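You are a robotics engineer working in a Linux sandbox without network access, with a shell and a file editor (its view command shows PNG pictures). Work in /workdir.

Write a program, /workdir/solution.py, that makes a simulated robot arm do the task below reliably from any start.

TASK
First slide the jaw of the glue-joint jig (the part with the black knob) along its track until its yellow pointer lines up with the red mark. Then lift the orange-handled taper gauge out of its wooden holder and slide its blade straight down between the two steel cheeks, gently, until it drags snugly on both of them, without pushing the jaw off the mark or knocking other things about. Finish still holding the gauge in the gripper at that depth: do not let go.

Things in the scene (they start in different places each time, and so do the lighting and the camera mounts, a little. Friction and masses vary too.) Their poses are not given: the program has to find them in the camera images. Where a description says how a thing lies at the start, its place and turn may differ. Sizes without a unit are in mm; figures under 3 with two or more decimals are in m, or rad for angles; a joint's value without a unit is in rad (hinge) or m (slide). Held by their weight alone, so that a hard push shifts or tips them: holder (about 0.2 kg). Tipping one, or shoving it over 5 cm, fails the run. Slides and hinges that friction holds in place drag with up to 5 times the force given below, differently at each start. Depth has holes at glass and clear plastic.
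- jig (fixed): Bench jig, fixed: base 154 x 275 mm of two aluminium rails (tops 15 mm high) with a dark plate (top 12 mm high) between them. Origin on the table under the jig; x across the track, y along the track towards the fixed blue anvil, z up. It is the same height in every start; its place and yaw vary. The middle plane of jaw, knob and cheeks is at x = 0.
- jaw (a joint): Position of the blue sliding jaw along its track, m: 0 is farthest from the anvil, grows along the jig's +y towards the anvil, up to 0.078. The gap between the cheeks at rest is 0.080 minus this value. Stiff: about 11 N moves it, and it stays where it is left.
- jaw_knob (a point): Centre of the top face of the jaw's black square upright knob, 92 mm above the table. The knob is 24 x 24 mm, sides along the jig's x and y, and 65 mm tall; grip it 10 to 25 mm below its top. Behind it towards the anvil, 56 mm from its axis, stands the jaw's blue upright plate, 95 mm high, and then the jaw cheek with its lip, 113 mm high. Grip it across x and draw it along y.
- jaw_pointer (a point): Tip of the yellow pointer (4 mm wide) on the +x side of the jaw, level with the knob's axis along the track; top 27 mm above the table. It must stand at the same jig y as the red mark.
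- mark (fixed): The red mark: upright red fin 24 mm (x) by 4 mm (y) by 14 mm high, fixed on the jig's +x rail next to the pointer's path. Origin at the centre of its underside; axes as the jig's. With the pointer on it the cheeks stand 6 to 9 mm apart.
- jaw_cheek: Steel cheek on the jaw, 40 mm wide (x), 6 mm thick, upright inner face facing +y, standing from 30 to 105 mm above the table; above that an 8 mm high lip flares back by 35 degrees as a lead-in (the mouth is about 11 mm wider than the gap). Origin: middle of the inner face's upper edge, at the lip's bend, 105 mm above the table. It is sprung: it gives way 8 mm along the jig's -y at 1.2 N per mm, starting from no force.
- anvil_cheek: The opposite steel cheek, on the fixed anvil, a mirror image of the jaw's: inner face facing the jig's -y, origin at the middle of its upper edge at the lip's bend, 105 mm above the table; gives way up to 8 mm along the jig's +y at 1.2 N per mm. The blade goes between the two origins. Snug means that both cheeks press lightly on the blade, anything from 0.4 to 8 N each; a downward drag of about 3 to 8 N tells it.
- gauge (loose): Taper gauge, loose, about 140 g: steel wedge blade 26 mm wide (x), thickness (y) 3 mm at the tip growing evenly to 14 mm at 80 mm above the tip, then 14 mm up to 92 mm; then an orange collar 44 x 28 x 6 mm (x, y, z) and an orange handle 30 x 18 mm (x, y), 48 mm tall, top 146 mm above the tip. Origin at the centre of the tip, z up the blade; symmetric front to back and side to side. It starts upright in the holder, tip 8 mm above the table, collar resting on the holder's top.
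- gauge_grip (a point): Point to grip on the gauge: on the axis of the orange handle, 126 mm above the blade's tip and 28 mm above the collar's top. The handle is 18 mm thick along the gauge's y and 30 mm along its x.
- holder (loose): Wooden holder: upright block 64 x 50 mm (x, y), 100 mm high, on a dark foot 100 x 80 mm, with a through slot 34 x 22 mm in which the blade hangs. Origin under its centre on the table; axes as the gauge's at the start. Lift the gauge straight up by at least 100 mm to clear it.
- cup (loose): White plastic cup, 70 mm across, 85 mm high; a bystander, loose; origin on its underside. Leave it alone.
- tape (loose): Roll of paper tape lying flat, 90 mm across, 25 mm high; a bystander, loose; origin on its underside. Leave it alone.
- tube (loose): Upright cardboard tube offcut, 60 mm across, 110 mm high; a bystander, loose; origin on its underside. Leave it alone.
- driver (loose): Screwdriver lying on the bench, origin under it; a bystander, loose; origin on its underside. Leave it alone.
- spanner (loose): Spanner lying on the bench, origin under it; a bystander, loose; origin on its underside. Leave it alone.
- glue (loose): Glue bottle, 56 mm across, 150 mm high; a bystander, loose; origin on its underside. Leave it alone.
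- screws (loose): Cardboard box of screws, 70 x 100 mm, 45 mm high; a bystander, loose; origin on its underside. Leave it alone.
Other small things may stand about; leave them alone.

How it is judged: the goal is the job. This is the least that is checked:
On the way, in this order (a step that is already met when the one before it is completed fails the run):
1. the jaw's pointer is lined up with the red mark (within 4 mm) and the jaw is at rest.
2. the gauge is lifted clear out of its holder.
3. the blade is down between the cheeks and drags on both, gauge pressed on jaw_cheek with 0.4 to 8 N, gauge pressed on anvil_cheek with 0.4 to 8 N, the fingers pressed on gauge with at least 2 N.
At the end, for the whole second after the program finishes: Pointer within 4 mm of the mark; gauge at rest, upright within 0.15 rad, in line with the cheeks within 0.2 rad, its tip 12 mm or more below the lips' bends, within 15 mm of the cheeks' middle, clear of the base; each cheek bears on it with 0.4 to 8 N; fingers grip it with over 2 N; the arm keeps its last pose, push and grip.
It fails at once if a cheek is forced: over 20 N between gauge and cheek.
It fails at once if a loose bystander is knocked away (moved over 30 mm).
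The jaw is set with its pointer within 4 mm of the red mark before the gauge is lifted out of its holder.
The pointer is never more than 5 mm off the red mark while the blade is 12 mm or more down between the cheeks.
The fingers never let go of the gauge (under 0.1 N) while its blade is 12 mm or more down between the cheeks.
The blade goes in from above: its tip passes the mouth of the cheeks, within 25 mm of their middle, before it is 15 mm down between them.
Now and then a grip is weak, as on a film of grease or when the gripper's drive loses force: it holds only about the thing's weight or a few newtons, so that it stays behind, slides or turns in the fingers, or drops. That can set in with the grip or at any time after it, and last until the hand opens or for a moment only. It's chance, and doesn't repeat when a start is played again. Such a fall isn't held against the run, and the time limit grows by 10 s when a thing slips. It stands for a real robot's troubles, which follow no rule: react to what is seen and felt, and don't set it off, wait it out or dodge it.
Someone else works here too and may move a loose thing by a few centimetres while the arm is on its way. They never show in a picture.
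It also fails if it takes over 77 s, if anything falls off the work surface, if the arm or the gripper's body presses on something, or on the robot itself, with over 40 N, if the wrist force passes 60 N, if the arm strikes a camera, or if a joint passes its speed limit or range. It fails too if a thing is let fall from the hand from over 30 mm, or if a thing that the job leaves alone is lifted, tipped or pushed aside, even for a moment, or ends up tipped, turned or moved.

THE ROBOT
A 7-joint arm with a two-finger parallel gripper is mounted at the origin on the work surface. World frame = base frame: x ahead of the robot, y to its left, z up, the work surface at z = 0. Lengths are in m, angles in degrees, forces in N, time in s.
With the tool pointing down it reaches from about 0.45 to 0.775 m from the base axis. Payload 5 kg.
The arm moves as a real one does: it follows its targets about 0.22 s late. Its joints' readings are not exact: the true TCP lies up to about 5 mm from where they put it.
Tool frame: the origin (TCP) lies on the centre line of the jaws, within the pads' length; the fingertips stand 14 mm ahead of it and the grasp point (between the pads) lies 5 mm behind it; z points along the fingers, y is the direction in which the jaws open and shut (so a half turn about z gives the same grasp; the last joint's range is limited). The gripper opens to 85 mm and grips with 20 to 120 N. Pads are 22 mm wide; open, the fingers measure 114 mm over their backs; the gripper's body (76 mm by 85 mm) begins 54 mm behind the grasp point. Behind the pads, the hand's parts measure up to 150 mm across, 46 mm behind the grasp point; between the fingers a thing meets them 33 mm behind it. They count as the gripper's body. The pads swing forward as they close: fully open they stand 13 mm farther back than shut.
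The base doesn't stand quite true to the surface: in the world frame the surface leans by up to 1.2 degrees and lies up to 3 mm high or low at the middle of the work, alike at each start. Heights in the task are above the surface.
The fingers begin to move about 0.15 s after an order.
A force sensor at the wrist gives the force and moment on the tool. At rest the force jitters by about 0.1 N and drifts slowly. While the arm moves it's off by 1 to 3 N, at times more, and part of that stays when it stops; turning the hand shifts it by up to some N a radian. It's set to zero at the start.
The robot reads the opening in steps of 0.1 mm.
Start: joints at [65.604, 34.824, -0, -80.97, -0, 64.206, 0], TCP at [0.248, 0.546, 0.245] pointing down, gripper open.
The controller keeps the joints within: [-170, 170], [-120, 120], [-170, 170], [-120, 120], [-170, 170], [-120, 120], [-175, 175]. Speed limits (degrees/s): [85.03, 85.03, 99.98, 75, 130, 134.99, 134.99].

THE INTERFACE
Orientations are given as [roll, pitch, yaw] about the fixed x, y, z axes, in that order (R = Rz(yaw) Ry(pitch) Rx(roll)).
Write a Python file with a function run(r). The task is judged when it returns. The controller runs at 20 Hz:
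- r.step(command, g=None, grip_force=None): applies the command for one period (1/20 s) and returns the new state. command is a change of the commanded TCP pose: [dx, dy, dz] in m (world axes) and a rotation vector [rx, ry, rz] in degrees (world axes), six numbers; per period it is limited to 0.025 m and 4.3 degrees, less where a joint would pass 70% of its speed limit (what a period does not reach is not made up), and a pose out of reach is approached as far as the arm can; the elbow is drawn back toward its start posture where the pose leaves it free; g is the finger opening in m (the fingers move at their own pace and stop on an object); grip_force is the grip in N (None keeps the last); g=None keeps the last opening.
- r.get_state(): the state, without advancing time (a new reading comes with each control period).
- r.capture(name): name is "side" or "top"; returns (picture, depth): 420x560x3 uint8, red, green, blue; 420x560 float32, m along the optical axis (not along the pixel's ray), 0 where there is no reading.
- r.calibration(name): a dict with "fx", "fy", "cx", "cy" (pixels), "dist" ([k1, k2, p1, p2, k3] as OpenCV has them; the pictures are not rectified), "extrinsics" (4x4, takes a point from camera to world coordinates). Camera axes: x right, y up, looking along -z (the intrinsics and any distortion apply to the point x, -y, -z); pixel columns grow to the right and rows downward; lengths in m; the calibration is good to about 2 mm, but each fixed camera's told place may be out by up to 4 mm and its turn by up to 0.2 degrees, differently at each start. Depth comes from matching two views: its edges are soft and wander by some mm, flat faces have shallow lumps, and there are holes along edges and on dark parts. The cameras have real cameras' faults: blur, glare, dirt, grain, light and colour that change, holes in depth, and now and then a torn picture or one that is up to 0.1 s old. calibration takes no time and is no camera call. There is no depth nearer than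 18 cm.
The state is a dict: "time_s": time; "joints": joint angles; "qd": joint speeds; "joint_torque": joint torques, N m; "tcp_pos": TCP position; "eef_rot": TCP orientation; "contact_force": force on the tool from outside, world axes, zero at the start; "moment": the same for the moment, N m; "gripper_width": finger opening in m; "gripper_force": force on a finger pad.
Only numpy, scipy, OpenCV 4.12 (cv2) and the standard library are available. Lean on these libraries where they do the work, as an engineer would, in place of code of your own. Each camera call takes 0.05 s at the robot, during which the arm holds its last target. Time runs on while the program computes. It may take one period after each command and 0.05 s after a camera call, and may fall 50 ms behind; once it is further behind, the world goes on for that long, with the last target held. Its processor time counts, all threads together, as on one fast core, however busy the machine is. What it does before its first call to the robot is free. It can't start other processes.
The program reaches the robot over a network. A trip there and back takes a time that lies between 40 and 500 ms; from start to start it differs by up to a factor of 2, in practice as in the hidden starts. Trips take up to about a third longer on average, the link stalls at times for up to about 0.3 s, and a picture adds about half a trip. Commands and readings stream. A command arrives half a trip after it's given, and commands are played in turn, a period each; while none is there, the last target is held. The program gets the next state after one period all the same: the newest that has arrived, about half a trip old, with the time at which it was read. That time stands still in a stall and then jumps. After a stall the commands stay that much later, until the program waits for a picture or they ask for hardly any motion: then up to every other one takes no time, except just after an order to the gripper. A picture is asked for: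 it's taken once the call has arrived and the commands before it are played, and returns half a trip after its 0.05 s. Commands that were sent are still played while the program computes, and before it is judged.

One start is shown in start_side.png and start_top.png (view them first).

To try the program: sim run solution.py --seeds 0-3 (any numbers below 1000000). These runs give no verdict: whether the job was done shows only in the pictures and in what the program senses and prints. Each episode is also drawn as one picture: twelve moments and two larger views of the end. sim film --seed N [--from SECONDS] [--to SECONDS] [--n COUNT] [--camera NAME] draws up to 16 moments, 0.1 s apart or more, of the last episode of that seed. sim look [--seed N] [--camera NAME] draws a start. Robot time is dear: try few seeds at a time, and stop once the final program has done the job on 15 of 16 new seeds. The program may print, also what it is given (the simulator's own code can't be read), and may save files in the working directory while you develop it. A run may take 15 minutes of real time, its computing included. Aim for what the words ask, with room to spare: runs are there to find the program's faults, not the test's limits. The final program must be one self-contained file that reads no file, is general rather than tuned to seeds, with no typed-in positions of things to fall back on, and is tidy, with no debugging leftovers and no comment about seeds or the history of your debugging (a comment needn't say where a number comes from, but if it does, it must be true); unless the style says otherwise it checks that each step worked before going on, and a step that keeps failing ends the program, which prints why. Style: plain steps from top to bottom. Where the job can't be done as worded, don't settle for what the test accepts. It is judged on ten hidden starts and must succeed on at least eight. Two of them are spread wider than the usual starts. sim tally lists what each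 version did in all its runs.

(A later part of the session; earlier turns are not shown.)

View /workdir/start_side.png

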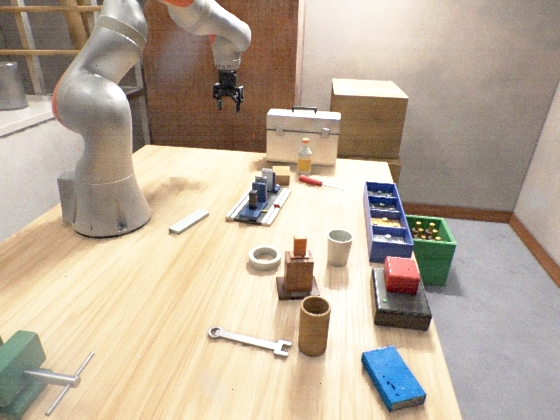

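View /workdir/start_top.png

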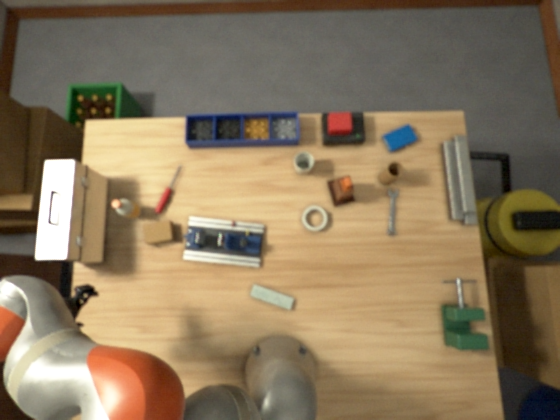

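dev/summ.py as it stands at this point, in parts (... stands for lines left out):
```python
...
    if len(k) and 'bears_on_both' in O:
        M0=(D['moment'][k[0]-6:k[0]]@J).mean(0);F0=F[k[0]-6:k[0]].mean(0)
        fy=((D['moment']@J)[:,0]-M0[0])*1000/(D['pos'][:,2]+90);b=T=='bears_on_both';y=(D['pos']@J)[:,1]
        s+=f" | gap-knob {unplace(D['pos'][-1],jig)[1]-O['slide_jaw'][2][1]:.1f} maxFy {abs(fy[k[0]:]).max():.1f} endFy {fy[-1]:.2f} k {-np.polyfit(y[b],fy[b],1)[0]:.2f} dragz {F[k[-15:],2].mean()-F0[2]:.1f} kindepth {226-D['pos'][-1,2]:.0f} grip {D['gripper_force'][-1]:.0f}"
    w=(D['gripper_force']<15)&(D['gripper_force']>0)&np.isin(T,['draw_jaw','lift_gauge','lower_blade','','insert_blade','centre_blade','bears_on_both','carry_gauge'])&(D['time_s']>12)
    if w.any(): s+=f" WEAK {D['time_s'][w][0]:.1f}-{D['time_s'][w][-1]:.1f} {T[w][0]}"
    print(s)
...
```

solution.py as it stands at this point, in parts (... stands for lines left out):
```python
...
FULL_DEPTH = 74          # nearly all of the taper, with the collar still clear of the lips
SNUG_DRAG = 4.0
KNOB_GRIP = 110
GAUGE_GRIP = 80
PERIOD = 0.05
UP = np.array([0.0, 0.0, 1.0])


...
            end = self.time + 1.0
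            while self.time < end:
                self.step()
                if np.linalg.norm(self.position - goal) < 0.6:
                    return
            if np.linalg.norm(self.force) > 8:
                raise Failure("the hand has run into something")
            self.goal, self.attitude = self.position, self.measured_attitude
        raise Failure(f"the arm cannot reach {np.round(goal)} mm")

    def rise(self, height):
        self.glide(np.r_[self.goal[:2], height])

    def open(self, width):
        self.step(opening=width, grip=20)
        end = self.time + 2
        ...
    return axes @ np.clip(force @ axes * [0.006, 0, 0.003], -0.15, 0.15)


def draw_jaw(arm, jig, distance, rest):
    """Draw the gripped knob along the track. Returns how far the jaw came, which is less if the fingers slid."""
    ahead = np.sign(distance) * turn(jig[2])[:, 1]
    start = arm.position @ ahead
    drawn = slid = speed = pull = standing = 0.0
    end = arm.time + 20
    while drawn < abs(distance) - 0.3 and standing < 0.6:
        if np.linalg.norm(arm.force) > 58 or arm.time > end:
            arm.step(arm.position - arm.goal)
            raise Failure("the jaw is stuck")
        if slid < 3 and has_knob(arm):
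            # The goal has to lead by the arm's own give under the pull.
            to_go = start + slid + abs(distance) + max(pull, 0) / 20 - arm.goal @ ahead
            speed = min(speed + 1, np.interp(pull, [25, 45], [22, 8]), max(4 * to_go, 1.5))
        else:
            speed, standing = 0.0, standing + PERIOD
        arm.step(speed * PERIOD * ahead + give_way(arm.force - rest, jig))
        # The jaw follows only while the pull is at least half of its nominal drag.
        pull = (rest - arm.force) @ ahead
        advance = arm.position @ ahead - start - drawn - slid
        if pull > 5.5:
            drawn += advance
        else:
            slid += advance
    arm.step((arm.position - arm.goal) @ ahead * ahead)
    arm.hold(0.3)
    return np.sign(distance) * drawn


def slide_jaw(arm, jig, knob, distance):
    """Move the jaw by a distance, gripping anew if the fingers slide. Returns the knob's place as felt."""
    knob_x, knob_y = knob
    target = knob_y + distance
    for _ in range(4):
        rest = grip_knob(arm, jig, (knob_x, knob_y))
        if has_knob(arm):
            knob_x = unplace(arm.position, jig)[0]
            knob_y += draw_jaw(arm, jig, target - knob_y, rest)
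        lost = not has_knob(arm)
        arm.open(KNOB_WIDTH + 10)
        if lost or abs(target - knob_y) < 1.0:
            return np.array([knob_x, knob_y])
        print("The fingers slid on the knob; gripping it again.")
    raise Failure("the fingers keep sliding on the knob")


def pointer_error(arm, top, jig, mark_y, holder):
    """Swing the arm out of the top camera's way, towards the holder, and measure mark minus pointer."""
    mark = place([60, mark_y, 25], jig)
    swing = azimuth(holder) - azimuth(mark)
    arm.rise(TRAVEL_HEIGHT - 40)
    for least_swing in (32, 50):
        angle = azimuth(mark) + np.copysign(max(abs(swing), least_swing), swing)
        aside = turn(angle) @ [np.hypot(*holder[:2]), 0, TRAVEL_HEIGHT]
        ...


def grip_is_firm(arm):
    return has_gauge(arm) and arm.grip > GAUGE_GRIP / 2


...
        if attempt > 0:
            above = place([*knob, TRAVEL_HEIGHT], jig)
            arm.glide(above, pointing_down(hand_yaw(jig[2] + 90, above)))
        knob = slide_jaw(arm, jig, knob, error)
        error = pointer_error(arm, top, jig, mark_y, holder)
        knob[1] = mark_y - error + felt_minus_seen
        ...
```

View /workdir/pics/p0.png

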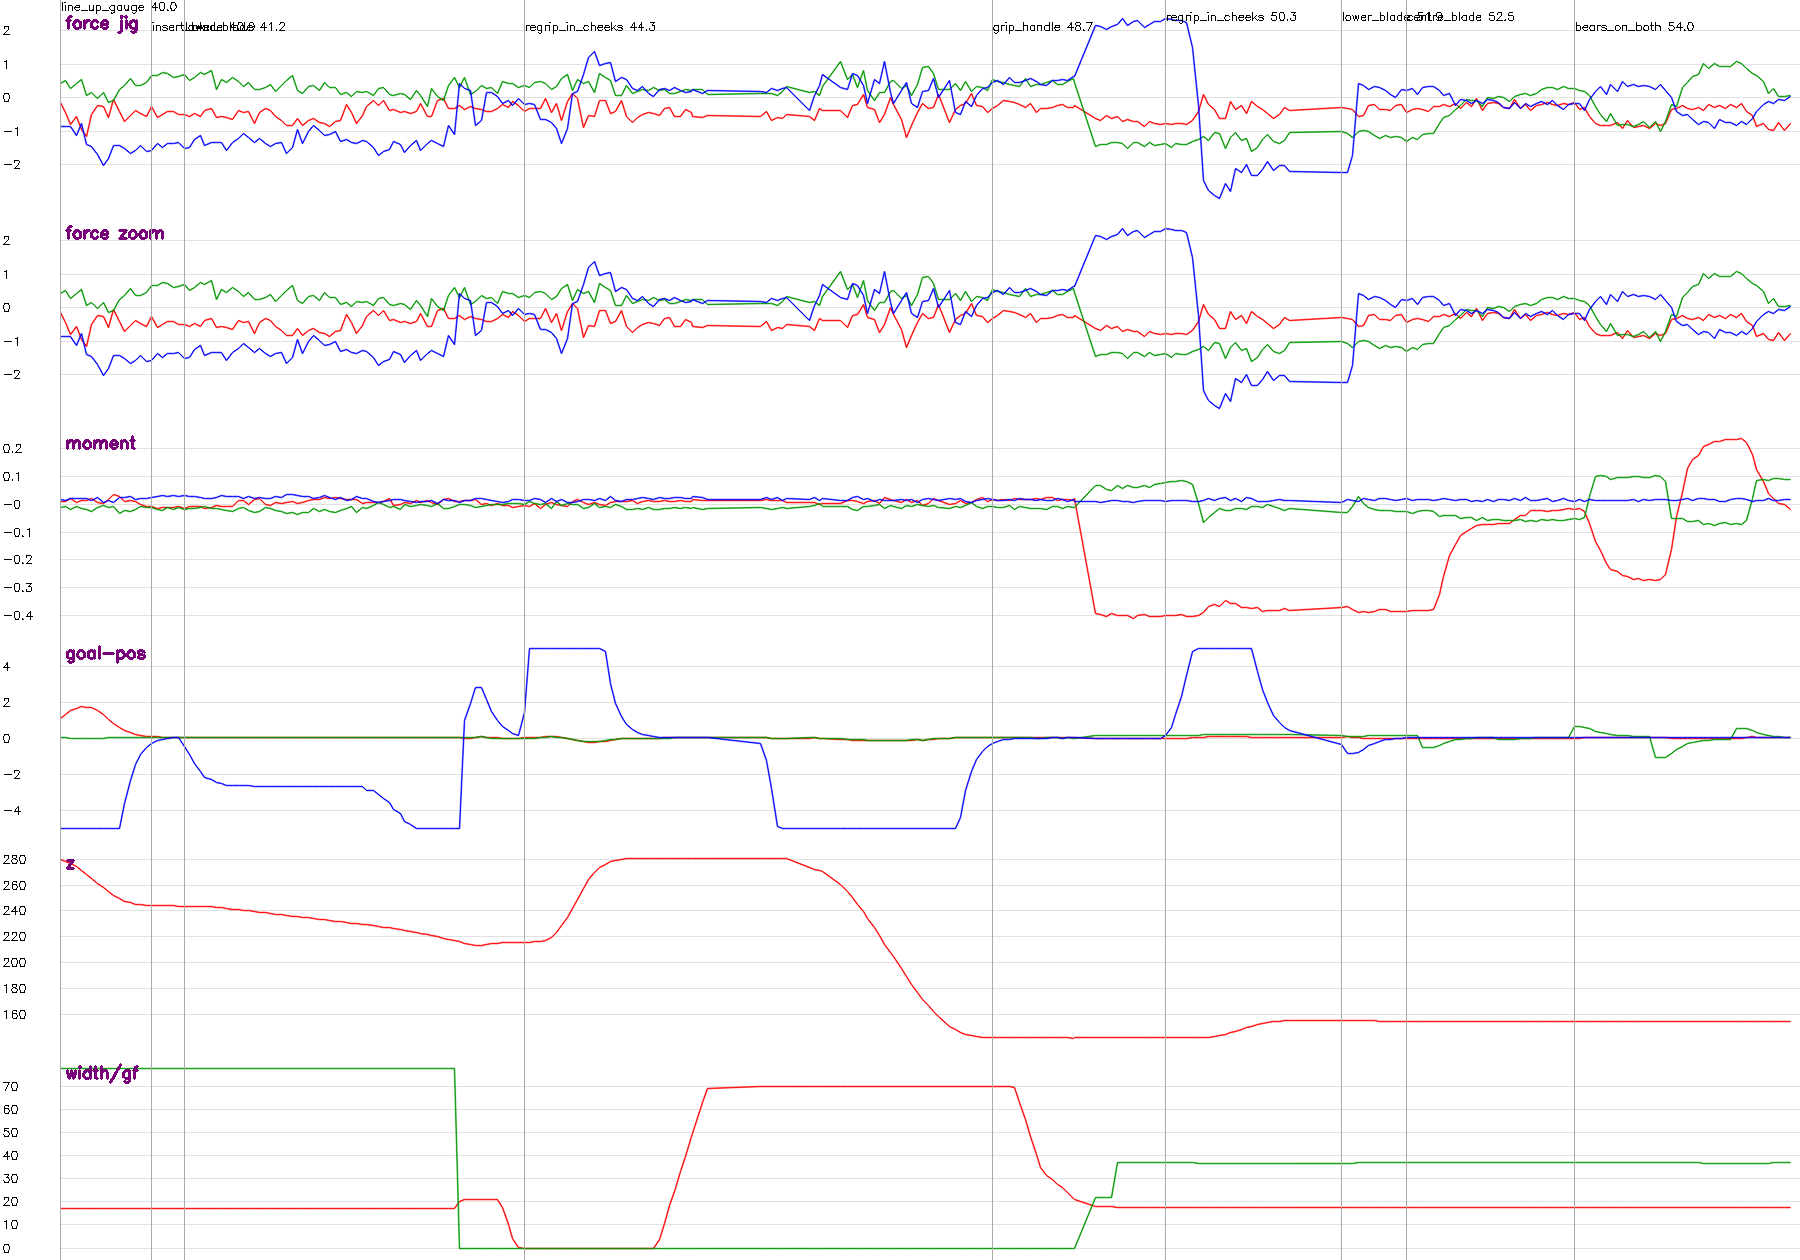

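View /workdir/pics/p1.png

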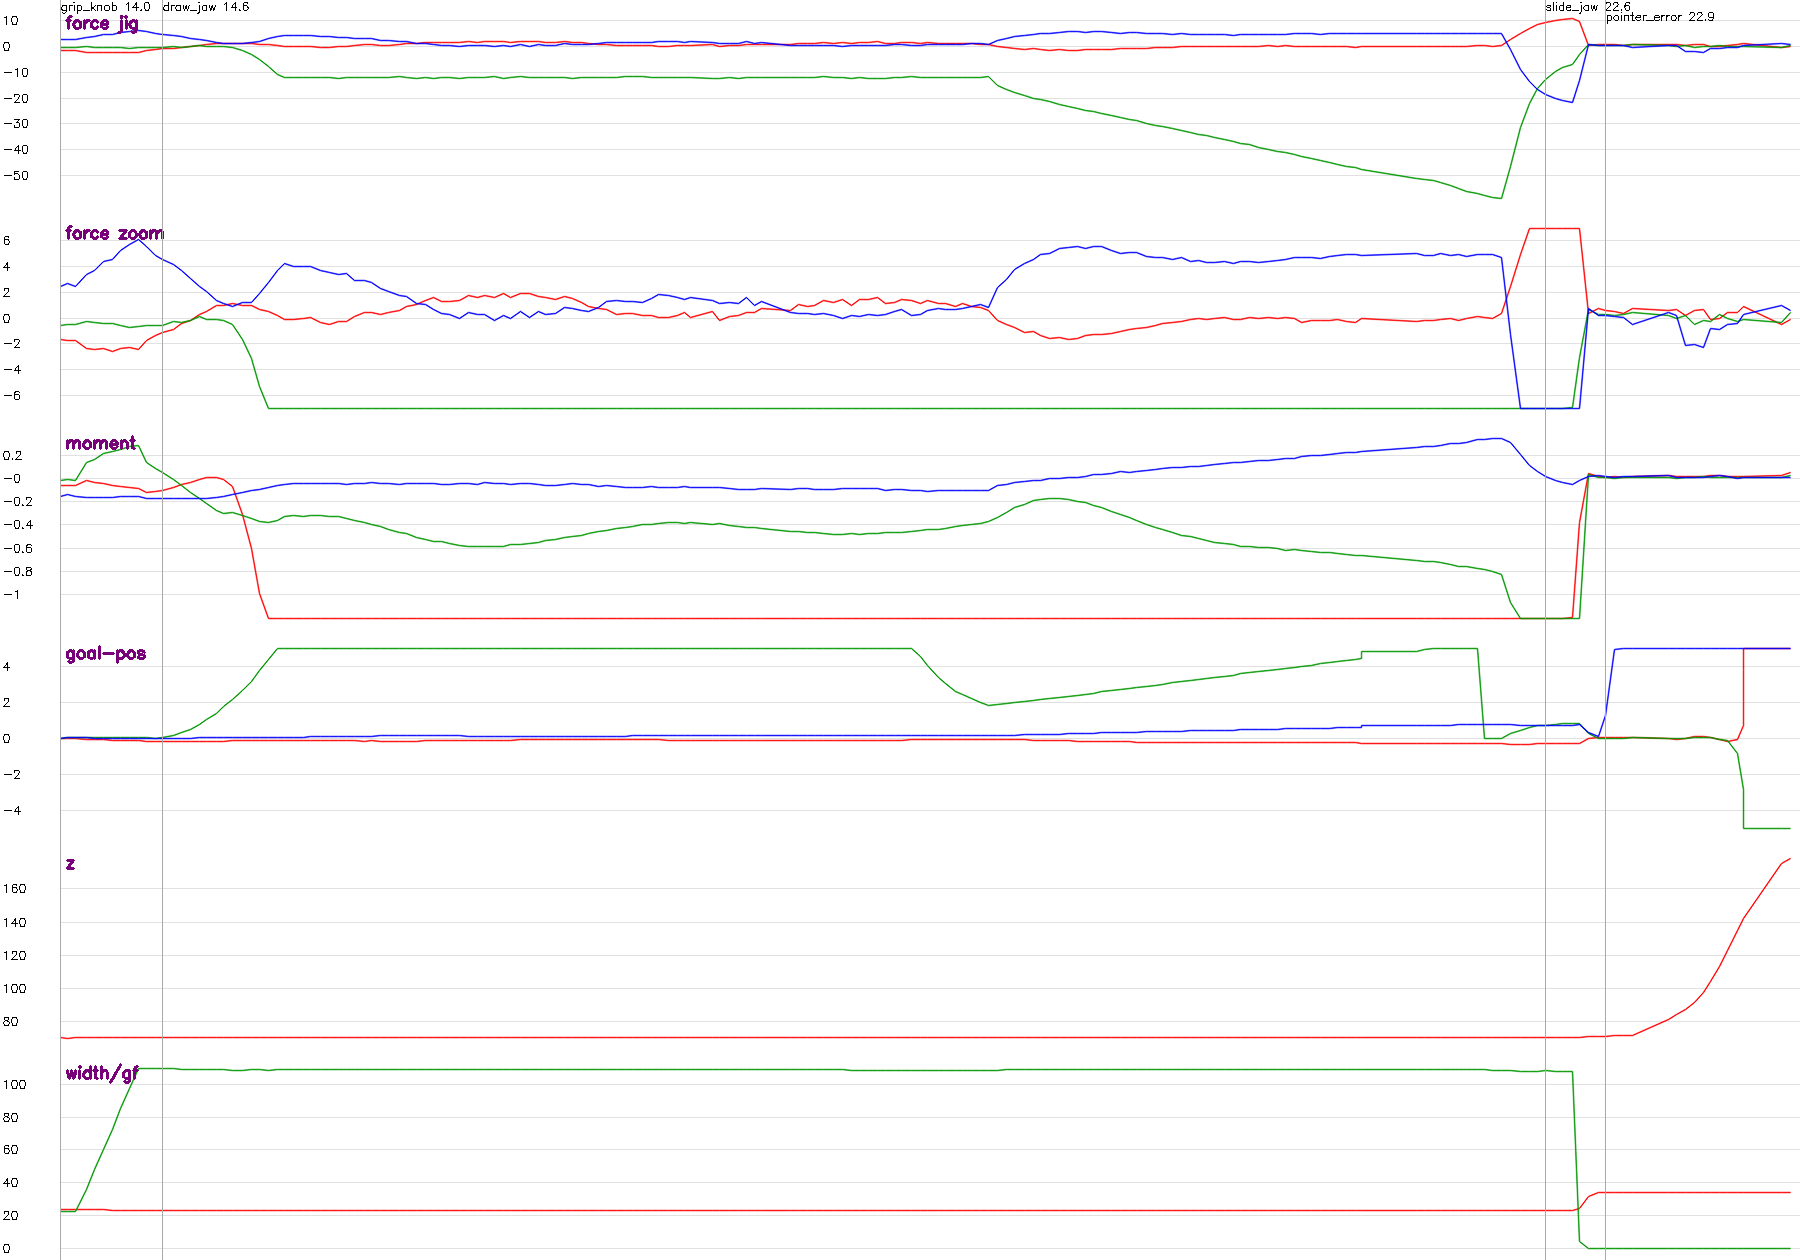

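```bash
cd /workdir; python3 - <<'E'
s=open('solution.py').read()
def rep(a,b):
    global s
    assert s.count(a)==1,a
    s=s.replace(a,b)
def between(a,b,new):
    global s
    i=s.index(a);j=s.index(b,i);s=s[:i]+new+s[j:]
rep("GAUGE_GRIP = 80\n","GAUGE_GRIP = 80\nFIRM = 0.85              # share of the ordered grip force that a sound grip shows\n")
rep("arm.grip > GAUGE_GRIP / 2","arm.grip > FIRM * GAUGE_GRIP")
rep("""                if np.linalg.norm(self.position - goal) < 0.6:
""","""                askew = np.degrees((attitude * self.measured_attitude.inv()).magnitude())
                if np.linalg.norm(self.position - goal) < 0.6 and askew < 0.5:
""")
rep('''    def rise(self, height):
        self.glide(np.r_[self.goal[:2], height])

''','')
rep("arm.rise(TRAVEL_HEIGHT - 40)","arm.glide(np.r_[arm.goal[:2], TRAVEL_HEIGHT - 30])")
between("def draw_jaw","def pointer_error",'''def draw_jaw(arm, jig, distance, rest):
    """Draw the gripped knob along the track. Returns how far the jaw came and whether the grip failed."""
    ahead = np.sign(distance) * turn(jig[2])[:, 1]
    start = arm.position @ ahead
    drawn = slid = speed = pull = standing = 0.0
    end_stop_pull, deadline = np.inf, arm.time + 20
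    while drawn < abs(distance) - 0.3 and standing < 0.6 and pull < end_stop_pull:
        if np.linalg.norm(arm.force) > 58 or arm.time > deadline:
            arm.step(arm.position - arm.goal)
            raise Failure("the jaw is stuck")
        if slid < 3 and has_knob(arm):
            # The goal has to lead by the arm's own give under the pull.
            to_go = start + slid + abs(distance) + max(pull, 0) / 20 - arm.goal @ ahead
            speed = min(speed + 1, np.interp(pull, [25, 45], [22, 8]), max(4 * to_go, 1.5))
        else:
            speed, standing = 0.0, standing + PERIOD
        arm.step(speed * PERIOD * ahead + give_way(arm.force - rest, jig))
        # The jaw follows only while the grip is sound and pulls with at least half of the nominal drag.
        pull = (rest - arm.force) @ ahead
        advance = arm.position @ ahead - start - drawn - slid
        if pull > 5.5 and arm.grip > FIRM * KNOB_GRIP:
            drawn += advance
            if drawn > 5 and np.isinf(end_stop_pull):
                end_stop_pull = pull + 15
        else:
            slid += advance
    arm.step((arm.position - arm.goal) @ ahead * ahead)
    arm.hold(0.3)
    return np.sign(distance) * drawn, standing > 0


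def slide_jaw(arm, jig, knob, distance):
    """Move the jaw by a distance, gripping anew if the fingers slide. Returns the knob's jig x as felt."""
    knob_x, knob_y = knob
    target = knob_y + distance
    for _ in range(4):
        rest = grip_knob(arm, jig, (knob_x, knob_y))
        slipped = False
        if has_knob(arm):
            knob_x = unplace(arm.position, jig)[0]
            drawn, slipped = draw_jaw(arm, jig, target - knob_y, rest)
            knob_y += drawn
        # Once the fingers are off the knob, only the camera can tell where the jaw is.
        again = slipped and has_knob(arm) and abs(target - knob_y) > 1
        arm.open(KNOB_WIDTH + 10)
        if not again:
            return knob_x
        print("The fingers slid on the knob; gripping it again.")
    raise Failure("the fingers keep sliding on the knob")


''')
rep("        knob = slide_jaw(arm, jig, knob, error)","        knob[0] = slide_jaw(arm, jig, knob, error)")
open('solution.py','w').write(s)
m=open('dev/summ.py').read()
m=m.replace("O['slide_jaw'][2][1]","(O['find_pointer'][2][0]+O['touch_knob'][2]-O['touch_knob'][3][1])").replace("(D['gripper_force']<15)","(D['gripper_force']<68)").replace("'carry_gauge'","'line_up_gauge'")
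m=m.replace("""    w=(D""","""        # force on each cheek, from the stretch where the blade leans on one cheek only
        kk=np.arange(k[0],k[-1]);one=kk[(abs(fy[kk])>.3)][:12]
        if len(one):
            sg=np.sign(fy[one].mean());z=D['pos'][:,2]
            s+=f" F~{np.mean(abs(fy[one])+1.1*((z[one]-z[-1])*11/160-sg*(y[-1]-y[one]))):.1f}"
    w=(D""")
open('dev/summ.py','w').write(m)
E
cat solution.py; awk 'length>120' solution.py; python3 -m pyflakes solution.py
```

```text
"""Set the jig's jaw to the red mark, then slide the taper gauge in between the cheeks.

Lengths are in mm, angles in degrees and forces in N. Positions are in the bench frame: the
robot's base frame levelled to the work surface. The pose of a thing is (x, y, yaw).
"""
import itertools

import cv2
import numpy as np
from scipy import ndimage, optimize, signal
from scipy.spatial.transform import Rotation


def box(size_x, size_y, bottom, top, x=0.0, y=0.0):
    """An upright box, as its lowest and its highest corner."""
    return np.array([[x - size_x / 2, y - size_y / 2, bottom], [x + size_x / 2, y + size_y / 2, top]])


# Shapes, each in its own frame. The jig's origin is under the middle of its base, the jaw's under its knob.
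JIG_BASE = [box(32, 275, 0, 15, x=61), box(32, 275, 0, 15, x=-61), box(90, 275, 0, 12)]
JIG_ANVIL = [box(80, 52, 12, 27, y=110), box(44, 28, 12, 105, y=82)]
JAW = [box(66, 115, 12, 27, y=15), box(44, 28, 12, 105, y=70), box(24, 24, 27, 92)]
HOLDER = [box(100, 80, 0, 10), box(64, 50, 10, 100)]
GAUGE = [box(26, 8, 0, 92), box(44, 28, 92, 98), box(30, 18, 98, 146)]
FULL_HOLDER = HOLDER + [part + [0, 0, 8] for part in GAUGE[1:]]

KNOB_WIDTH = 24
KNOB_TO_GAP = 89         # from the knob's axis to the middle of the gap, with the jaw set
BEND_HEIGHT = 105        # of the lips' bends, from which the blade's depth is counted
HANDLE_THICKNESS = 18
COLLAR_ABOVE_TIP = 92
TIP_IN_HOLDER = 8
TIP_BELOW_TCP = 121      # with the handle gripped at its grip point
PAD_WIDTH = 22
SENSOR_ABOVE_TCP = 195
WORK_MIDDLE = np.array([550.0, 0.0, 0.0])

TRAVEL_HEIGHT = 225      # of the TCP with the hand empty
CARRY_HEIGHT = 160       # of the blade's tip
SAFE_DEPTH = 44          # the collar cannot reach the lips here, however far the handle has slid
FULL_DEPTH = 74          # nearly all of the taper, with the collar still clear of the lips
SNUG_DRAG = 4.0
KNOB_GRIP = 110
GAUGE_GRIP = 80
FIRM = 0.85              # share of the ordered grip force that a sound grip shows
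PERIOD = 0.05
UP = np.array([0.0, 0.0, 1.0])


class Failure(Exception):
    """A step that cannot be done; the message says why."""


# ---------------------------------------------------------------- geometry

def turn(yaw):
    return Rotation.from_euler("z", yaw, degrees=True).as_matrix()


def place(points, pose):
    """From a thing's frame to the bench frame."""
    return np.asarray(points, float) @ turn(pose[2]).T + [pose[0], pose[1], 0]


def unplace(points, pose):
    """From the bench frame to a thing's frame."""
    return (np.asarray(points, float) - [pose[0], pose[1], 0]) @ turn(pose[2])


def azimuth(point):
    return np.degrees(np.arctan2(point[1], point[0]))


def box_distance(points, boxes):
    """Signed distance from each point to the nearest box."""
    boxes = np.asarray(boxes)
    outside = np.maximum(boxes[:, 0] - points[:, None], points[:, None] - boxes[:, 1])
    return (np.linalg.norm(np.maximum(outside, 0), axis=2) + np.minimum(outside.max(axis=2), 0)).min(axis=1)


def visible_edges(boxes, eye, spacing=5.0):
    """Points on those edges of the boxes that can be seen from the eye, and the edges' directions."""
    points, directions = [], []
    for corners, axis, a, b in itertools.product(boxes, range(3), (0, 1), (0, 1)):
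        along = np.arange(corners[0, axis] + spacing / 2, corners[1, axis] - 2, spacing)
        edge = np.empty((len(along), 3))
        edge[:, axis] = along
        edge[:, axis - 1] = corners[a, axis - 1]
        edge[:, axis - 2] = corners[b, axis - 2]
        points.append(edge)
        directions.append(np.tile(np.eye(3)[axis], (len(along), 1)))
    points, directions = np.vstack(points), np.vstack(directions)
    visible = np.ones(len(points), bool)
    for low, high in boxes:
        crossings = np.stack([low + 0.1 - points, high - 0.1 - points]) / (eye - points)
        enter, leave = crossings.min(axis=0).max(axis=1), crossings.max(axis=0).min(axis=1)
        visible &= (enter > leave) | (leave < 0)
    return points[visible], directions[visible]


# ---------------------------------------------------------------- seeing

def sample(image, pixels):
    """The image's values at fractional (column, row) positions, channels last."""
    channels = np.moveaxis(np.atleast_3d(image), -1, 0)
    where = [pixels[..., 1], pixels[..., 0]]
    return np.stack([ndimage.map_coordinates(c, where, order=1, mode="nearest") for c in channels], axis=-1)


class Camera:
    """A fixed camera with its latest picture and depth."""

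    def __init__(self, r, name):
        self.r, self.name = r, name
        c = r.calibration(name)
        self.matrix = np.array([[c["fx"], 0, c["cx"]], [0, c["fy"], c["cy"]], [0, 0, 1]])
        self.dist = np.asarray(c["dist"], float)
        extrinsics = np.asarray(c["extrinsics"], float)
        self.axes = extrinsics[:3, :3] * [1, -1, -1]
        self.centre = extrinsics[:3, 3] * 1000
        self.depth_scale = 1000.0
        pixels = np.dstack(np.meshgrid(np.arange(560.0), np.arange(420.0)))
        flat = cv2.undistortPoints(pixels.reshape(-1, 1, 2), self.matrix, self.dist)
        self.rays = np.dstack([flat.reshape(420, 560, 2), np.ones((420, 560))])
        self.picture = self.depth = None

    def look(self, frames=3):
        """Take the median of a few frames, which removes torn pictures and fills holes in depth."""
        pictures, depths = zip(*(self.r.capture(self.name) for _ in range(frames)))
        self.picture = np.median(pictures, axis=0).astype(np.float32)
        depths = np.sort(depths, axis=0)
        middle = np.minimum((frames + (depths == 0).sum(axis=0)) // 2, frames - 1)
        depth = np.take_along_axis(depths, middle[None], axis=0)[0]
        self.depth = np.where(depth > 0, depth, np.nan)

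    def cloud(self):
        return (self.rays * (self.depth * self.depth_scale)[..., None]) @ self.axes.T + self.centre

    def level(self):
        """Re-base the camera so that it sees the work surface at z = 0. Returns the surface's lean."""
        points = self.cloud()[::3, ::3].reshape(-1, 3) - WORK_MIDDLE
        points = points[np.all(np.abs(points) < [280, 500, 30], axis=1)]
        design = np.c_[points[:, :2], np.ones(len(points))]
        flat = np.ones(len(points), bool)
        for tolerance in (10, 6, 4, 4):
            plane = np.linalg.lstsq(design[flat], points[flat, 2], rcond=None)[0]
            flat = np.abs(design @ plane - points[:, 2]) < tolerance
        lean = Rotation.from_rotvec([plane[1], -plane[0], 0])
        self.axes = lean.inv().as_matrix() @ self.axes
        self.centre = lean.inv().apply(self.centre - WORK_MIDDLE) + WORK_MIDDLE
        self.depth_scale *= self.centre[2] / (self.centre[2] - plane[2])
        return lean

    def project(self, points):
        local = (points.reshape(-1, 3) - self.centre) @ self.axes
        pixels = cv2.projectPoints(local, np.zeros(3), np.zeros(3), self.matrix, self.dist)[0]
        return pixels.reshape(points.shape[:-1] + (2,))

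    def hidden(self, points, margin=40):
        """Which of the points have something well in front of them."""
        seen = sample(self.depth, self.project(points))[..., 0] * self.depth_scale
        return seen < (points - self.centre) @ self.axes[:, 2] - margin


def fit_edges(camera, points, directions, start, to_bench=place):
    """Refine a pose so that the edge points lie on the picture's edges. Returns it and their contrast."""
    start = np.asarray(start, float)
    keep = ~camera.hidden(to_bench(points, start))
    if keep.mean() < 0.2:
        return start, 0.0
    points, directions = points[keep], directions[keep]
    along = camera.project(to_bench(points + directions, start)) - camera.project(to_bench(points, start))
    across = 0.6 * along[:, ::-1] * [1, -1] / np.linalg.norm(along, axis=1, keepdims=True)
    image = cv2.GaussianBlur(camera.picture, None, 0.8)

    def cost(pose):
        pixels = camera.project(to_bench(points, pose))
        left, right = sample(image, np.stack([pixels + across, pixels - across]))
        return -np.mean(np.linalg.norm(left - right, axis=1))

    options = {"initial_simplex": np.vstack([start, start + np.diag([2.5, 2.5, 2])]), "xatol": 0.1, "fatol": 0.1}
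    best = optimize.minimize(cost, start, method="Nelder-Mead", options=options)
    return best.x, -best.fun


def fit_boxes(camera, boxes, pose):
    return fit_edges(camera, *visible_edges(boxes, unplace(camera.centre, pose)), pose)


def find_stripe(camera, jig, x_range, y_range, height, tint):
    """The jig y at which a thin coloured stripe crosses the track, and how clearly it stands out."""
    xs, ys = np.arange(*x_range, 2.0), np.arange(*y_range, 0.25)
    grid = np.stack(np.meshgrid(xs, ys, [height], indexing="ij"), axis=-1)[:, :, 0]
    profile = sample(camera.picture, camera.project(place(grid, jig))).mean(axis=0) @ tint
    width = 20
    response = -width ** 2 * ndimage.gaussian_filter1d(profile, width, order=2, mode="nearest", truncate=6)
    return ys[np.argmax(response)], response.max()


def find_mark(top, jig):
    return find_stripe(top, jig, (56, 76), (-50, 2), 22, tint=[1, -1, 0])


def find_pointer(top, jig):
    """Place the jaw roughly by its upright parts in the depth, then look for the pointer beside its knob."""
    points = unplace(top.cloud().reshape(-1, 3), jig)
    upright = points[np.all(np.abs(points - [0, -30, 85]) < [28, 95, 35], axis=1)]
    knob_y = min(np.arange(-110, -8, 2.0),
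                 key=lambda y: np.clip(box_distance(upright - [0, y, 0], JAW), 0, 10).sum())
    return find_stripe(top, jig, (35, 47), (knob_y - 25, knob_y + 25), 25, tint=[0.5, 0.5, -1])


def find_jig(top):
    """Match the jig's relief against a height map at every yaw, then fit the edges of its rails."""
    cell, corner, shape = 6.0, np.array([200.0, -600.0]), (120, 200)
    points = top.cloud().reshape(-1, 3)
    points = points[points[:, 2] > -15]
    index = np.round((points[:, :2] - corner) / cell).astype(int)
    inside = np.all((index >= 0) & (index < shape), axis=1)
    heights = np.zeros(shape, np.float32)
    np.maximum.at(heights, tuple(index[inside].T), points[inside, 2])
    relief = np.sqrt(np.minimum(heights, 100) + 4)

    half = 27
    offsets = np.arange(-half, half + 1) * cell
    grid = np.dstack(np.meshgrid(offsets, offsets, indexing="ij"))
    parts = JIG_BASE + JIG_ANVIL + [part - [0, 72, 0] for part in JAW]
    matches = []
    for yaw in range(-180, 180, 4):
        local = grid @ turn(yaw)[:2, :2]
        model = np.zeros(grid.shape[:2], np.float32)
        for low, high in parts:
            model[np.all((local >= low[:2]) & (local <= high[:2]), axis=2)] = high[2]
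        model = cv2.GaussianBlur(np.sqrt(model + 4), None, 1.0)
        _, score, _, (column, row) = cv2.minMaxLoc(cv2.matchTemplate(relief, model, cv2.TM_CCOEFF_NORMED))
        matches.append((score, *(corner + cell * (np.array([row, column]) + half)), yaw))
    score, *jig = max(matches)
    if score < 0.5:
        raise Failure("the jig is not to be seen")

    points, directions = visible_edges(JIG_BASE, unplace(top.centre, jig), spacing=8)
    upper = points[:, 2] > 10
    for _ in range(2):
        jig, _ = fit_edges(top, points[upper], directions[upper], jig)
    # The relief is nearly alike end for end; the red mark tells which way round it is.
    return max([jig, jig + [0, 0, 180]], key=lambda pose: find_mark(top, pose)[1])


def fit_holder_block(cloud, start):
    """Fit the wooden block to the depth points near a first guess. Returns the misfit and the pose."""
    near = cloud[(np.abs(cloud[..., 2] - 60) < 44) & (np.linalg.norm(cloud[..., :2] - start[:2], axis=-1) < 56)]
    if len(near) < 100:
        return np.inf, np.asarray(start, float)
    near = near[::1 + len(near) // 300]
    fit = optimize.least_squares(lambda pose: box_distance(unplace(near, pose), HOLDER), start,
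                                 loss="cauchy", f_scale=3, xtol=1e-4, ftol=1e-3)
    return fit.cost / len(near), fit.x


def find_holder(side):
    """The pose of the holder with the gauge in it, or None: a wooden block under an orange handle."""
    cloud = side.cloud()
    red, green, blue = np.moveaxis(side.picture, -1, 0)
    orange = (red > 1.15 * green) & (red > 1.35 * blue) & (np.abs(cloud[..., 2] - 137) < 20)
    orange &= np.abs(np.hypot(cloud[..., 0], cloud[..., 1]) - 600) < 250
    count, labels = cv2.connectedComponents(orange.astype(np.uint8))
    raised = cloud[np.abs(cloud[..., 2] - 60) < 44]
    fits = []
    for label in range(1, count):
        blob = cloud[labels == label, :2]
        if len(blob) >= 12:
            fits += [fit_holder_block(raised, [*np.median(blob, axis=0), yaw]) for yaw in (0, 45, 90, 135)]
    misfit, pose = min(fits, key=lambda fit: fit[0], default=(np.inf, None))
    if misfit > 3.2:
        return None
    # The block is nearly square, so the edges in the picture decide between it and its quarter turn.
    turned = fit_holder_block(raised, pose + [0, 0, 90])[1]
    return max((fit_boxes(side, FULL_HOLDER, p) for p in (pose, turned)), key=lambda fit: fit[1])[0]


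def find_tip_height(side, under, x, tilt, lowest):
    """The height of the blade's tip, or None, from where steel turns to orange going up the gauge.

    The gauge stands in the x-z plane of the pose `under`, its axis passing through x at the height `lowest`.
    """
    rises = np.arange(0, 80, 0.5)
    points = [[[x + offset + rise * np.tan(np.radians(tilt)), -14, lowest + rise] for rise in rises]
              for offset in range(-8, 9, 2)]
    colour = np.median(sample(side.picture, side.project(place(points, under))), axis=0)
    redness = (colour[:, 0] - colour[:, 1]) / (colour.sum(axis=1) + 60)
    slope = ndimage.gaussian_filter1d(redness, 6, order=1, mode="nearest") / 0.5
    steps, _ = signal.find_peaks(slope, height=max(0.003, 0.45 * slope.max()))
    if len(steps) == 0:
        return None
    return lowest + rises[steps[0]] - COLLAR_ABOVE_TIP * np.cos(np.radians(tilt))


def find_held_gauge(side, under):
    """The gauge hanging in the x-z plane of the pose `under`: its tip's x and z and its tilt, or None."""
    points = unplace(side.cloud().reshape(-1, 3), under)
    points = points[np.all(np.abs(points - [0, 0, CARRY_HEIGHT + 25]) < [110, 22, 60], axis=1)]
    if len(points) < 50:
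        return None
    # Points along the soft edges lie at a wrong depth but on the right ray, so slide them onto the plane.
    eye = unplace(side.centre, under)
    outline = (eye + (points - eye) * (eye[1] / (eye[1] - points[:, 1:2])))[:, [0, 2]]
    dx, dz, x, z = cv2.fitLine(outline.astype(np.float32), cv2.DIST_L2, 0, 0.01, 0.01).ravel()
    tilt = np.degrees(np.arctan(dx / dz))
    lowest = CARRY_HEIGHT + 40
    tip_z = find_tip_height(side, under, x + (lowest - z) * dx / dz, tilt, lowest)
    if tip_z is None:
        return None

    def to_bench(gauge_points, pose):
        tilted = Rotation.from_euler("y", pose[2], degrees=True).apply(gauge_points)
        return place(tilted + [pose[0], 0, pose[1]], under)
< truncated lines 317-442 >
...rn(jig[2])[:, 0]
    arm.move(place([*knob, 70], jig), speed=100)
    rest, rest_moment = arm.mean_wrench(0.1)
    for opening in np.arange(min(arm.width, KNOB_WIDTH + 22), KNOB_WIDTH - 3, -0.4):
        arm.step(opening=opening)
        push = (arm.moment - rest_moment) @ np.cross(across, UP) / SENSOR_ABOVE_TCP
        if abs(push) > 1.0:
            off_centre = np.sign(push) * max(arm.width - KNOB_WIDTH, 0) / 2
            arm.step(opening=arm.width + 2)
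            arm.move(arm.goal + off_centre * across)
            break
    for grip in np.r_[np.full(8, 20), np.linspace(20, KNOB_GRIP, 8), np.full(6, KNOB_GRIP)]:
        arm.step(give_way(arm.force - rest, jig), opening=0, grip=grip)
    return rest


def has_knob(arm):
    return abs(arm.width - KNOB_WIDTH) < 4


def give_way(force, jig):
    """A small step across the track and up or down that eases the force in those directions."""
    axes = turn(jig[2])
    return axes @ np.clip(force @ axes * [0.006, 0, 0.003], -0.15, 0.15)


def draw_jaw(arm, jig, distance, rest):
    """Draw the gripped knob along the track. Returns how far the jaw came and whether the grip failed."""
    ahead = np.sign(distance) * turn(jig[2])[:, 1]
    start = arm.position @ ahead
    drawn = slid = speed = pull = standing = 0.0
    end_stop_pull, deadline = np.inf, arm.time + 20
    while drawn < abs(distance) - 0.3 and standing < 0.6 and pull < end_stop_pull:
        if np.linalg.norm(arm.force) > 58 or arm.time > deadline:
            arm.step(arm.position - arm.goal)
            raise Failure("the jaw is stuck")
        if slid < 3 and has_knob(arm):
            # The goal has to lead by the arm's own give under the pull.
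            to_go = start + slid + abs(distance) + max(pull, 0) / 20 - arm.goal @ ahead
            speed = min(speed + 1, np.interp(pull, [25, 45], [22, 8]), max(4 * to_go, 1.5))
        else:
            speed, standing = 0.0, standing + PERIOD
        arm.step(speed * PERIOD * ahead + give_way(arm.force - rest, jig))
        # The jaw follows only while the grip is sound and pulls with at least half of the nominal drag.
        pull = (rest - arm.force) @ ahead
        advance = arm.position @ ahead - start - drawn - slid
        if pull > 5.5 and arm.grip > FIRM * KNOB_GRIP:
            drawn += advance
            if drawn > 5 and np.isinf(end_stop_pull):
                end_stop_pull = pull + 15
        else:
            slid += advance
    arm.step((arm.position - arm.goal) @ ahead * ahead)
    arm.hold(0.3)
    return np.sign(distance) * drawn, standing > 0


def slide_jaw(arm, jig, knob, distance):
    """Move the jaw by a distance, gripping anew if the fingers slide. Returns the knob's jig x as felt."""
    knob_x, knob_y = knob
    target = knob_y + distance
    for _ in range(4):
        rest = grip_knob(arm, jig, (knob_x, knob_y))
        slipped = False
        if has_knob(arm):
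            knob_x = unplace(arm.position, jig)[0]
            drawn, slipped = draw_jaw(arm, jig, target - knob_y, rest)
            knob_y += drawn
        # Once the fingers are off the knob, only the camera can tell where the jaw is.
        again = slipped and has_knob(arm) and abs(target - knob_y) > 1
        arm.open(KNOB_WIDTH + 10)
        if not again:
            return knob_x
        print("The fingers slid on the knob; gripping it again.")
    raise Failure("the fingers keep sliding on the knob")


def pointer_error(arm, top, jig, mark_y, holder):
    """Swing the arm out of the top camera's way, towards the holder, and measure mark minus pointer."""
    mark = place([60, mark_y, 25], jig)
    swing = azimuth(holder) - azimuth(mark)
    arm.glide(np.r_[arm.goal[:2], TRAVEL_HEIGHT - 30])
    for least_swing in (32, 50):
        angle = azimuth(mark) + np.copysign(max(abs(swing), least_swing), swing)
        aside = turn(angle) @ [np.hypot(*holder[:2]), 0, TRAVEL_HEIGHT]
        arm.move(aside, pointing_down(hand_yaw(holder[2], holder)))
        top.look(5)
        track = place([[x, mark_y + y, 25] for x in (25, 75) for y in (-30, 0, 30)], jig)
        pointer_y, clearness = find_pointer(top, jig)
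        if clearness > 1.5 and not top.hidden(track, margin=150).any():
            return mark_y - pointer_y
    raise Failure("the pointer is not to be seen")


# ---------------------------------------------------------------- taking the gauge

def look_for_holder(side):
    for _ in range(3):
        side.look()
        holder = find_holder(side)
        if holder is not None:
            return holder
    raise Failure("the gauge is not to be seen in its holder")


def reach_handle(arm, side, side_to_arm):
    """Bring the open fingers round the handle, following the holder if it is moved."""
    arm.step(opening=80, grip=20)
    for _ in range(4):
        seen = look_for_holder(side)
        grip_point = place([0, 0, TIP_IN_HOLDER + TIP_BELOW_TCP], seen + side_to_arm)
        above = grip_point + 70 * UP
        far = np.linalg.norm((above - arm.goal)[:2]) > 15
        arm.move(above, pointing_down(hand_yaw(seen[2], seen)))
        if far:
            continue
        arm.move(grip_point, speed=130)
        side.look()
        misfit, now = fit_holder_block(side.cloud(), seen)
        if misfit < 3.2 and np.linalg.norm((now - seen)[:2]) < 7:
            return
        print("The holder has been moved; reaching for it again.")
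        arm.move(above)
    raise Failure("the holder does not stay in its place")


def has_gauge(arm):
    return abs(arm.width - HANDLE_THICKNESS) < 3


def grip_is_firm(arm):
    return has_gauge(arm) and arm.grip > FIRM * GAUGE_GRIP


def grip_handle(arm):
    """Close softly on the handle, then squeeze."""
    for opening in np.r_[np.linspace(60, 36, 4), np.linspace(34, 14, 11)]:
        arm.step(opening=opening)
    for grip in np.r_[np.full(4, 20), np.linspace(20, GAUGE_GRIP, 6)]:
        arm.step(opening=0, grip=grip)
    arm.hold(0.35)


def lift_gauge(arm):
    """Lift the gauge clear. If the grip fails on the way, bring it back down. Returns whether it is out."""
    low = arm.goal
    high = low + (CARRY_HEIGHT - TIP_IN_HOLDER) * UP
    for _ in range(4):
        if grip_is_firm(arm) and arm.glide(high, speed=150, unless=lambda: not grip_is_firm(arm)):
            return True
        # A weak grip lets the handle slide when the collar lands; a firm one would press it on the holder.
        arm.glide(low, speed=60, unless=lambda: grip_is_firm(arm) or not has_gauge(arm))
        if not grip_is_firm(arm):
            arm.hold(0.3)
            return False
    raise Failure("the grip on the gauge keeps coming and going")


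def take_gauge(arm, side, side_to_arm):
    for _ in range(4):
        reach_handle(arm, side, side_to_arm)
        grip_handle(arm)
        if lift_gauge(arm):
            return
        print("The grip on the gauge did not hold; taking it again.")
        arm.open(80)
        arm.move(np.r_[arm.goal[:2], TRAVEL_HEIGHT])
    raise Failure("the gauge cannot be gripped firmly")


# ---------------------------------------------------------------- gauging

def side_force(arm, along, moment, rest_moment):
    """The cheeks' net push on the blade along the track, from the wrist moment, which is the steadier reading."""
    lever = arm.position[2] + SENSOR_ABOVE_TCP - BEND_HEIGHT
    return (moment - rest_moment) @ np.cross(along, UP) / lever


def centre_blade(arm, along, rest_moment):
    """Move along the track until both cheeks press alike."""
    for _ in range(6):
        push = side_force(arm, along, arm.mean_wrench(0.15)[1], rest_moment)
        if abs(push) < 0.25:
            return
        arm.step(np.clip(push / 2.2, -2, 2) * along)
        arm.hold(0.5)
    raise Failure("the blade does not come to rest between the cheeks")


def bears_on_both(arm, along, rest_moment):
    """Nudge the blade each way. One sprung cheek resists with 1.2 N per mm, two with twice that."""
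    readings = []
    for nudge in (0.6, -1.2):
        arm.step(nudge * along)
        arm.hold(0.5)
        readings.append([side_force(arm, along, arm.mean_wrench(0.15)[1], rest_moment), arm.position @ along])
    arm.step(0.6 * along)
    arm.hold(0.5)
    push, travel = np.subtract(*readings)
    return -push / travel > 1.75


def lower_blade(arm, along, rest, tip_drop, depth):
    """Slide the blade down to a depth, yielding to the cheeks along the track. Stops early if it drags snugly.

    Returns False if the grip changed on the way, because then the gauge may have slid in the fingers.
    """
    rest_force, rest_moment = rest
    was_firm, steady, drag = grip_is_firm(arm), True, 0.0
    while (now := BEND_HEIGHT + tip_drop - arm.goal[2]) < depth:
        drag += 0.5 * ((arm.force - rest_force)[2] - drag)
        steady = has_gauge(arm) and grip_is_firm(arm) == was_firm
        if drag > SNUG_DRAG or not steady:
            arm.step((arm.position - arm.goal) * UP)
            break
        speed = np.interp(now, [0, 6, 50, 60], [10, 20, 20, 10])
        arm.step(0.03 * side_force(arm, along, arm.moment, rest_moment) * along - speed * PERIOD * UP)
    arm.hold(0.45)
    return steady


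def revised_drop(arm, tip_drop, seen_tip_z):
    """The tip's drop below the TCP. The picture overrules at once if it shows the tip lower, else by a margin."""
    seen = arm.position[2] - seen_tip_z
    return np.clip(tip_drop, seen, seen + 6)


def line_up_gauge(arm, side, gap):
    """See how the gauge hangs in the fingers and bring it upright over the gap. Returns the tip's drop."""
    across, along, _ = turn(gap[2]).T
    for _ in range(3):
        side.look()
        hang = find_held_gauge(side, gap)
        if not has_gauge(arm):
            return TIP_BELOW_TCP
        if hang is None:
            continue
        tip_x, tip_z, tilt = hang
        if abs(tilt) < 5:
            tip_drop = revised_drop(arm, TIP_BELOW_TCP, tip_z)
            mid_blade_x = tip_x + 50 * np.tan(np.radians(tilt))
            over_mouth = np.r_[arm.goal[:2], BEND_HEIGHT + tip_drop + 16]
            arm.move(over_mouth - mid_blade_x * across, speed=80)
            return tip_drop
        print("The gauge has turned in the fingers; setting it upright.")
        arm.move(arm.goal, Rotation.from_rotvec(-tilt * along, degrees=True) * arm.attitude)
    raise Failure("the gauge is not seen hanging upright in the fingers")


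def regrip_in_cheeks(arm, side, gap):
    """Take hold again of a gauge that has slipped from the fingers and stands between the cheeks."""
    arm.move(np.r_[arm.goal[:2], CARRY_HEIGHT + TIP_BELOW_TCP], pointing_down(hand_yaw(gap[2], gap)))
    arm.open(70)
    side.look()
    points = unplace(side.cloud().reshape(-1, 3), gap)
    handle = np.all(np.abs(points - [0, 0, 155]) < [22, 20, 15], axis=1)
    tip_z = find_tip_height(side, gap, 0, 0, BEND_HEIGHT)
    if handle.sum() < 25 or tip_z is None:
        raise Failure("the gauge has fallen from the fingers and stands neither in the holder nor in the cheeks")
    print("The gauge slipped into the cheeks; gripping it again.")
    arm.move(np.r_[arm.goal[:2], tip_z + TIP_BELOW_TCP + 3], speed=100)
    grip_handle(arm)
    arm.move(arm.goal + 14 * UP, speed=30)


def insert_blade(arm, side, gap, tip_drop):
    """Slide the blade down between the cheeks until it bears on both."""
    along = turn(gap[2])[:, 1]
    rest = arm.mean_wrench(0.3)
    lower_blade(arm, along, rest, tip_drop, SAFE_DEPTH)
    for _ in range(4):
        if not has_gauge(arm):
            regrip_in_cheeks(arm, side, gap)
            tip_drop = TIP_BELOW_TCP
        side.look()
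        collar_z = arm.position[2] - tip_drop + COLLAR_ABOVE_TIP
        tip_z = find_tip_height(side, gap, 0, 0, max(BEND_HEIGHT, collar_z - 50))
        if tip_z is not None:
            tip_drop = revised_drop(arm, tip_drop, tip_z)
        if lower_blade(arm, along, rest, tip_drop, FULL_DEPTH):
            centre_blade(arm, along, rest[1])
            deep = BEND_HEIGHT + tip_drop - arm.position[2] > 20
            if deep and bears_on_both(arm, along, rest[1]) and has_gauge(arm) and arm.grip > 2:
                return
    raise Failure("the blade does not come to bear on both cheeks")


# ---------------------------------------------------------------- the job

def do_job(r):
    # Find everything. The top camera gives the places; the side camera can see under the hand later on.
    top, side = Camera(r, "top"), Camera(r, "side")
    top.look(5)
    side.look()
    arm = Arm(r, Rotation.concatenate([top.level(), side.level()]).mean())
    jig = find_jig(top)
    mark_y, mark_clearness = find_mark(top, jig)
    pointer_y, pointer_clearness = find_pointer(top, jig)
    if min(mark_clearness, pointer_clearness) < 0.8:
        raise Failure("the mark or the pointer is not to be seen")
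    holder_from_side = look_for_holder(side)
    _, holder = fit_holder_block(top.cloud(), holder_from_side)
    holder, _ = fit_boxes(top, FULL_HOLDER, [*holder[:2], holder_from_side[2]])
    side_to_top = (holder - holder_from_side) * [1, 1, 0]
    jig_from_side, _ = fit_boxes(side, JIG_BASE, jig - side_to_top)

    # Set the jaw. Feeling for the knob also tells how far the arm's reckoning is from the top camera's.
    knob = np.array([0.0, touch_knob(arm, jig, pointer_y)])
    felt_minus_seen = knob[1] - pointer_y
    error = mark_y - pointer_y
    for attempt in range(3):
        arm.open(54)
        if attempt > 0:
            above = place([*knob, TRAVEL_HEIGHT], jig)
            arm.glide(above, pointing_down(hand_yaw(jig[2] + 90, above)))
        knob[0] = slide_jaw(arm, jig, knob, error)
        error = pointer_error(arm, top, jig, mark_y, holder)
        knob[1] = mark_y - error + felt_minus_seen
        print(f"The pointer is {abs(error):.1f} mm from the mark.")
        if abs(error) <= 2.0:
            break
    else:
        raise Failure("the pointer cannot be brought to the mark")

    # Take the gauge and carry it over the gap; take it again if it has dropped back into the holder.
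    top_to_arm = turn(jig[2]) @ [knob[0], felt_minus_seen, 0]
    over_gap = place([knob[0], knob[1] + KNOB_TO_GAP, CARRY_HEIGHT + TIP_BELOW_TCP], jig)
    for _ in range(3):
        take_gauge(arm, side, side_to_top + top_to_arm)
        arm.move(over_gap, pointing_down(hand_yaw(jig[2], over_gap)), speed=220)
        if has_gauge(arm):
            break
        side.look()
        if find_holder(side) is None:
            break
    else:
        raise Failure("the gauge keeps dropping back into its holder")

    # Slide it in. From here on the side camera watches it, so the gap's pose is the one that camera sees.
    gap = [*place([0, mark_y - error + KNOB_TO_GAP, 0], jig_from_side)[:2], jig[2]]
    tip_drop = line_up_gauge(arm, side, gap)
    insert_blade(arm, side, gap, tip_drop)
    print("The blade is snug between the cheeks.")


def run(r):
    try:
        do_job(r)
    except Failure as failure:
        print(f"Stopped: {failure}.")
```

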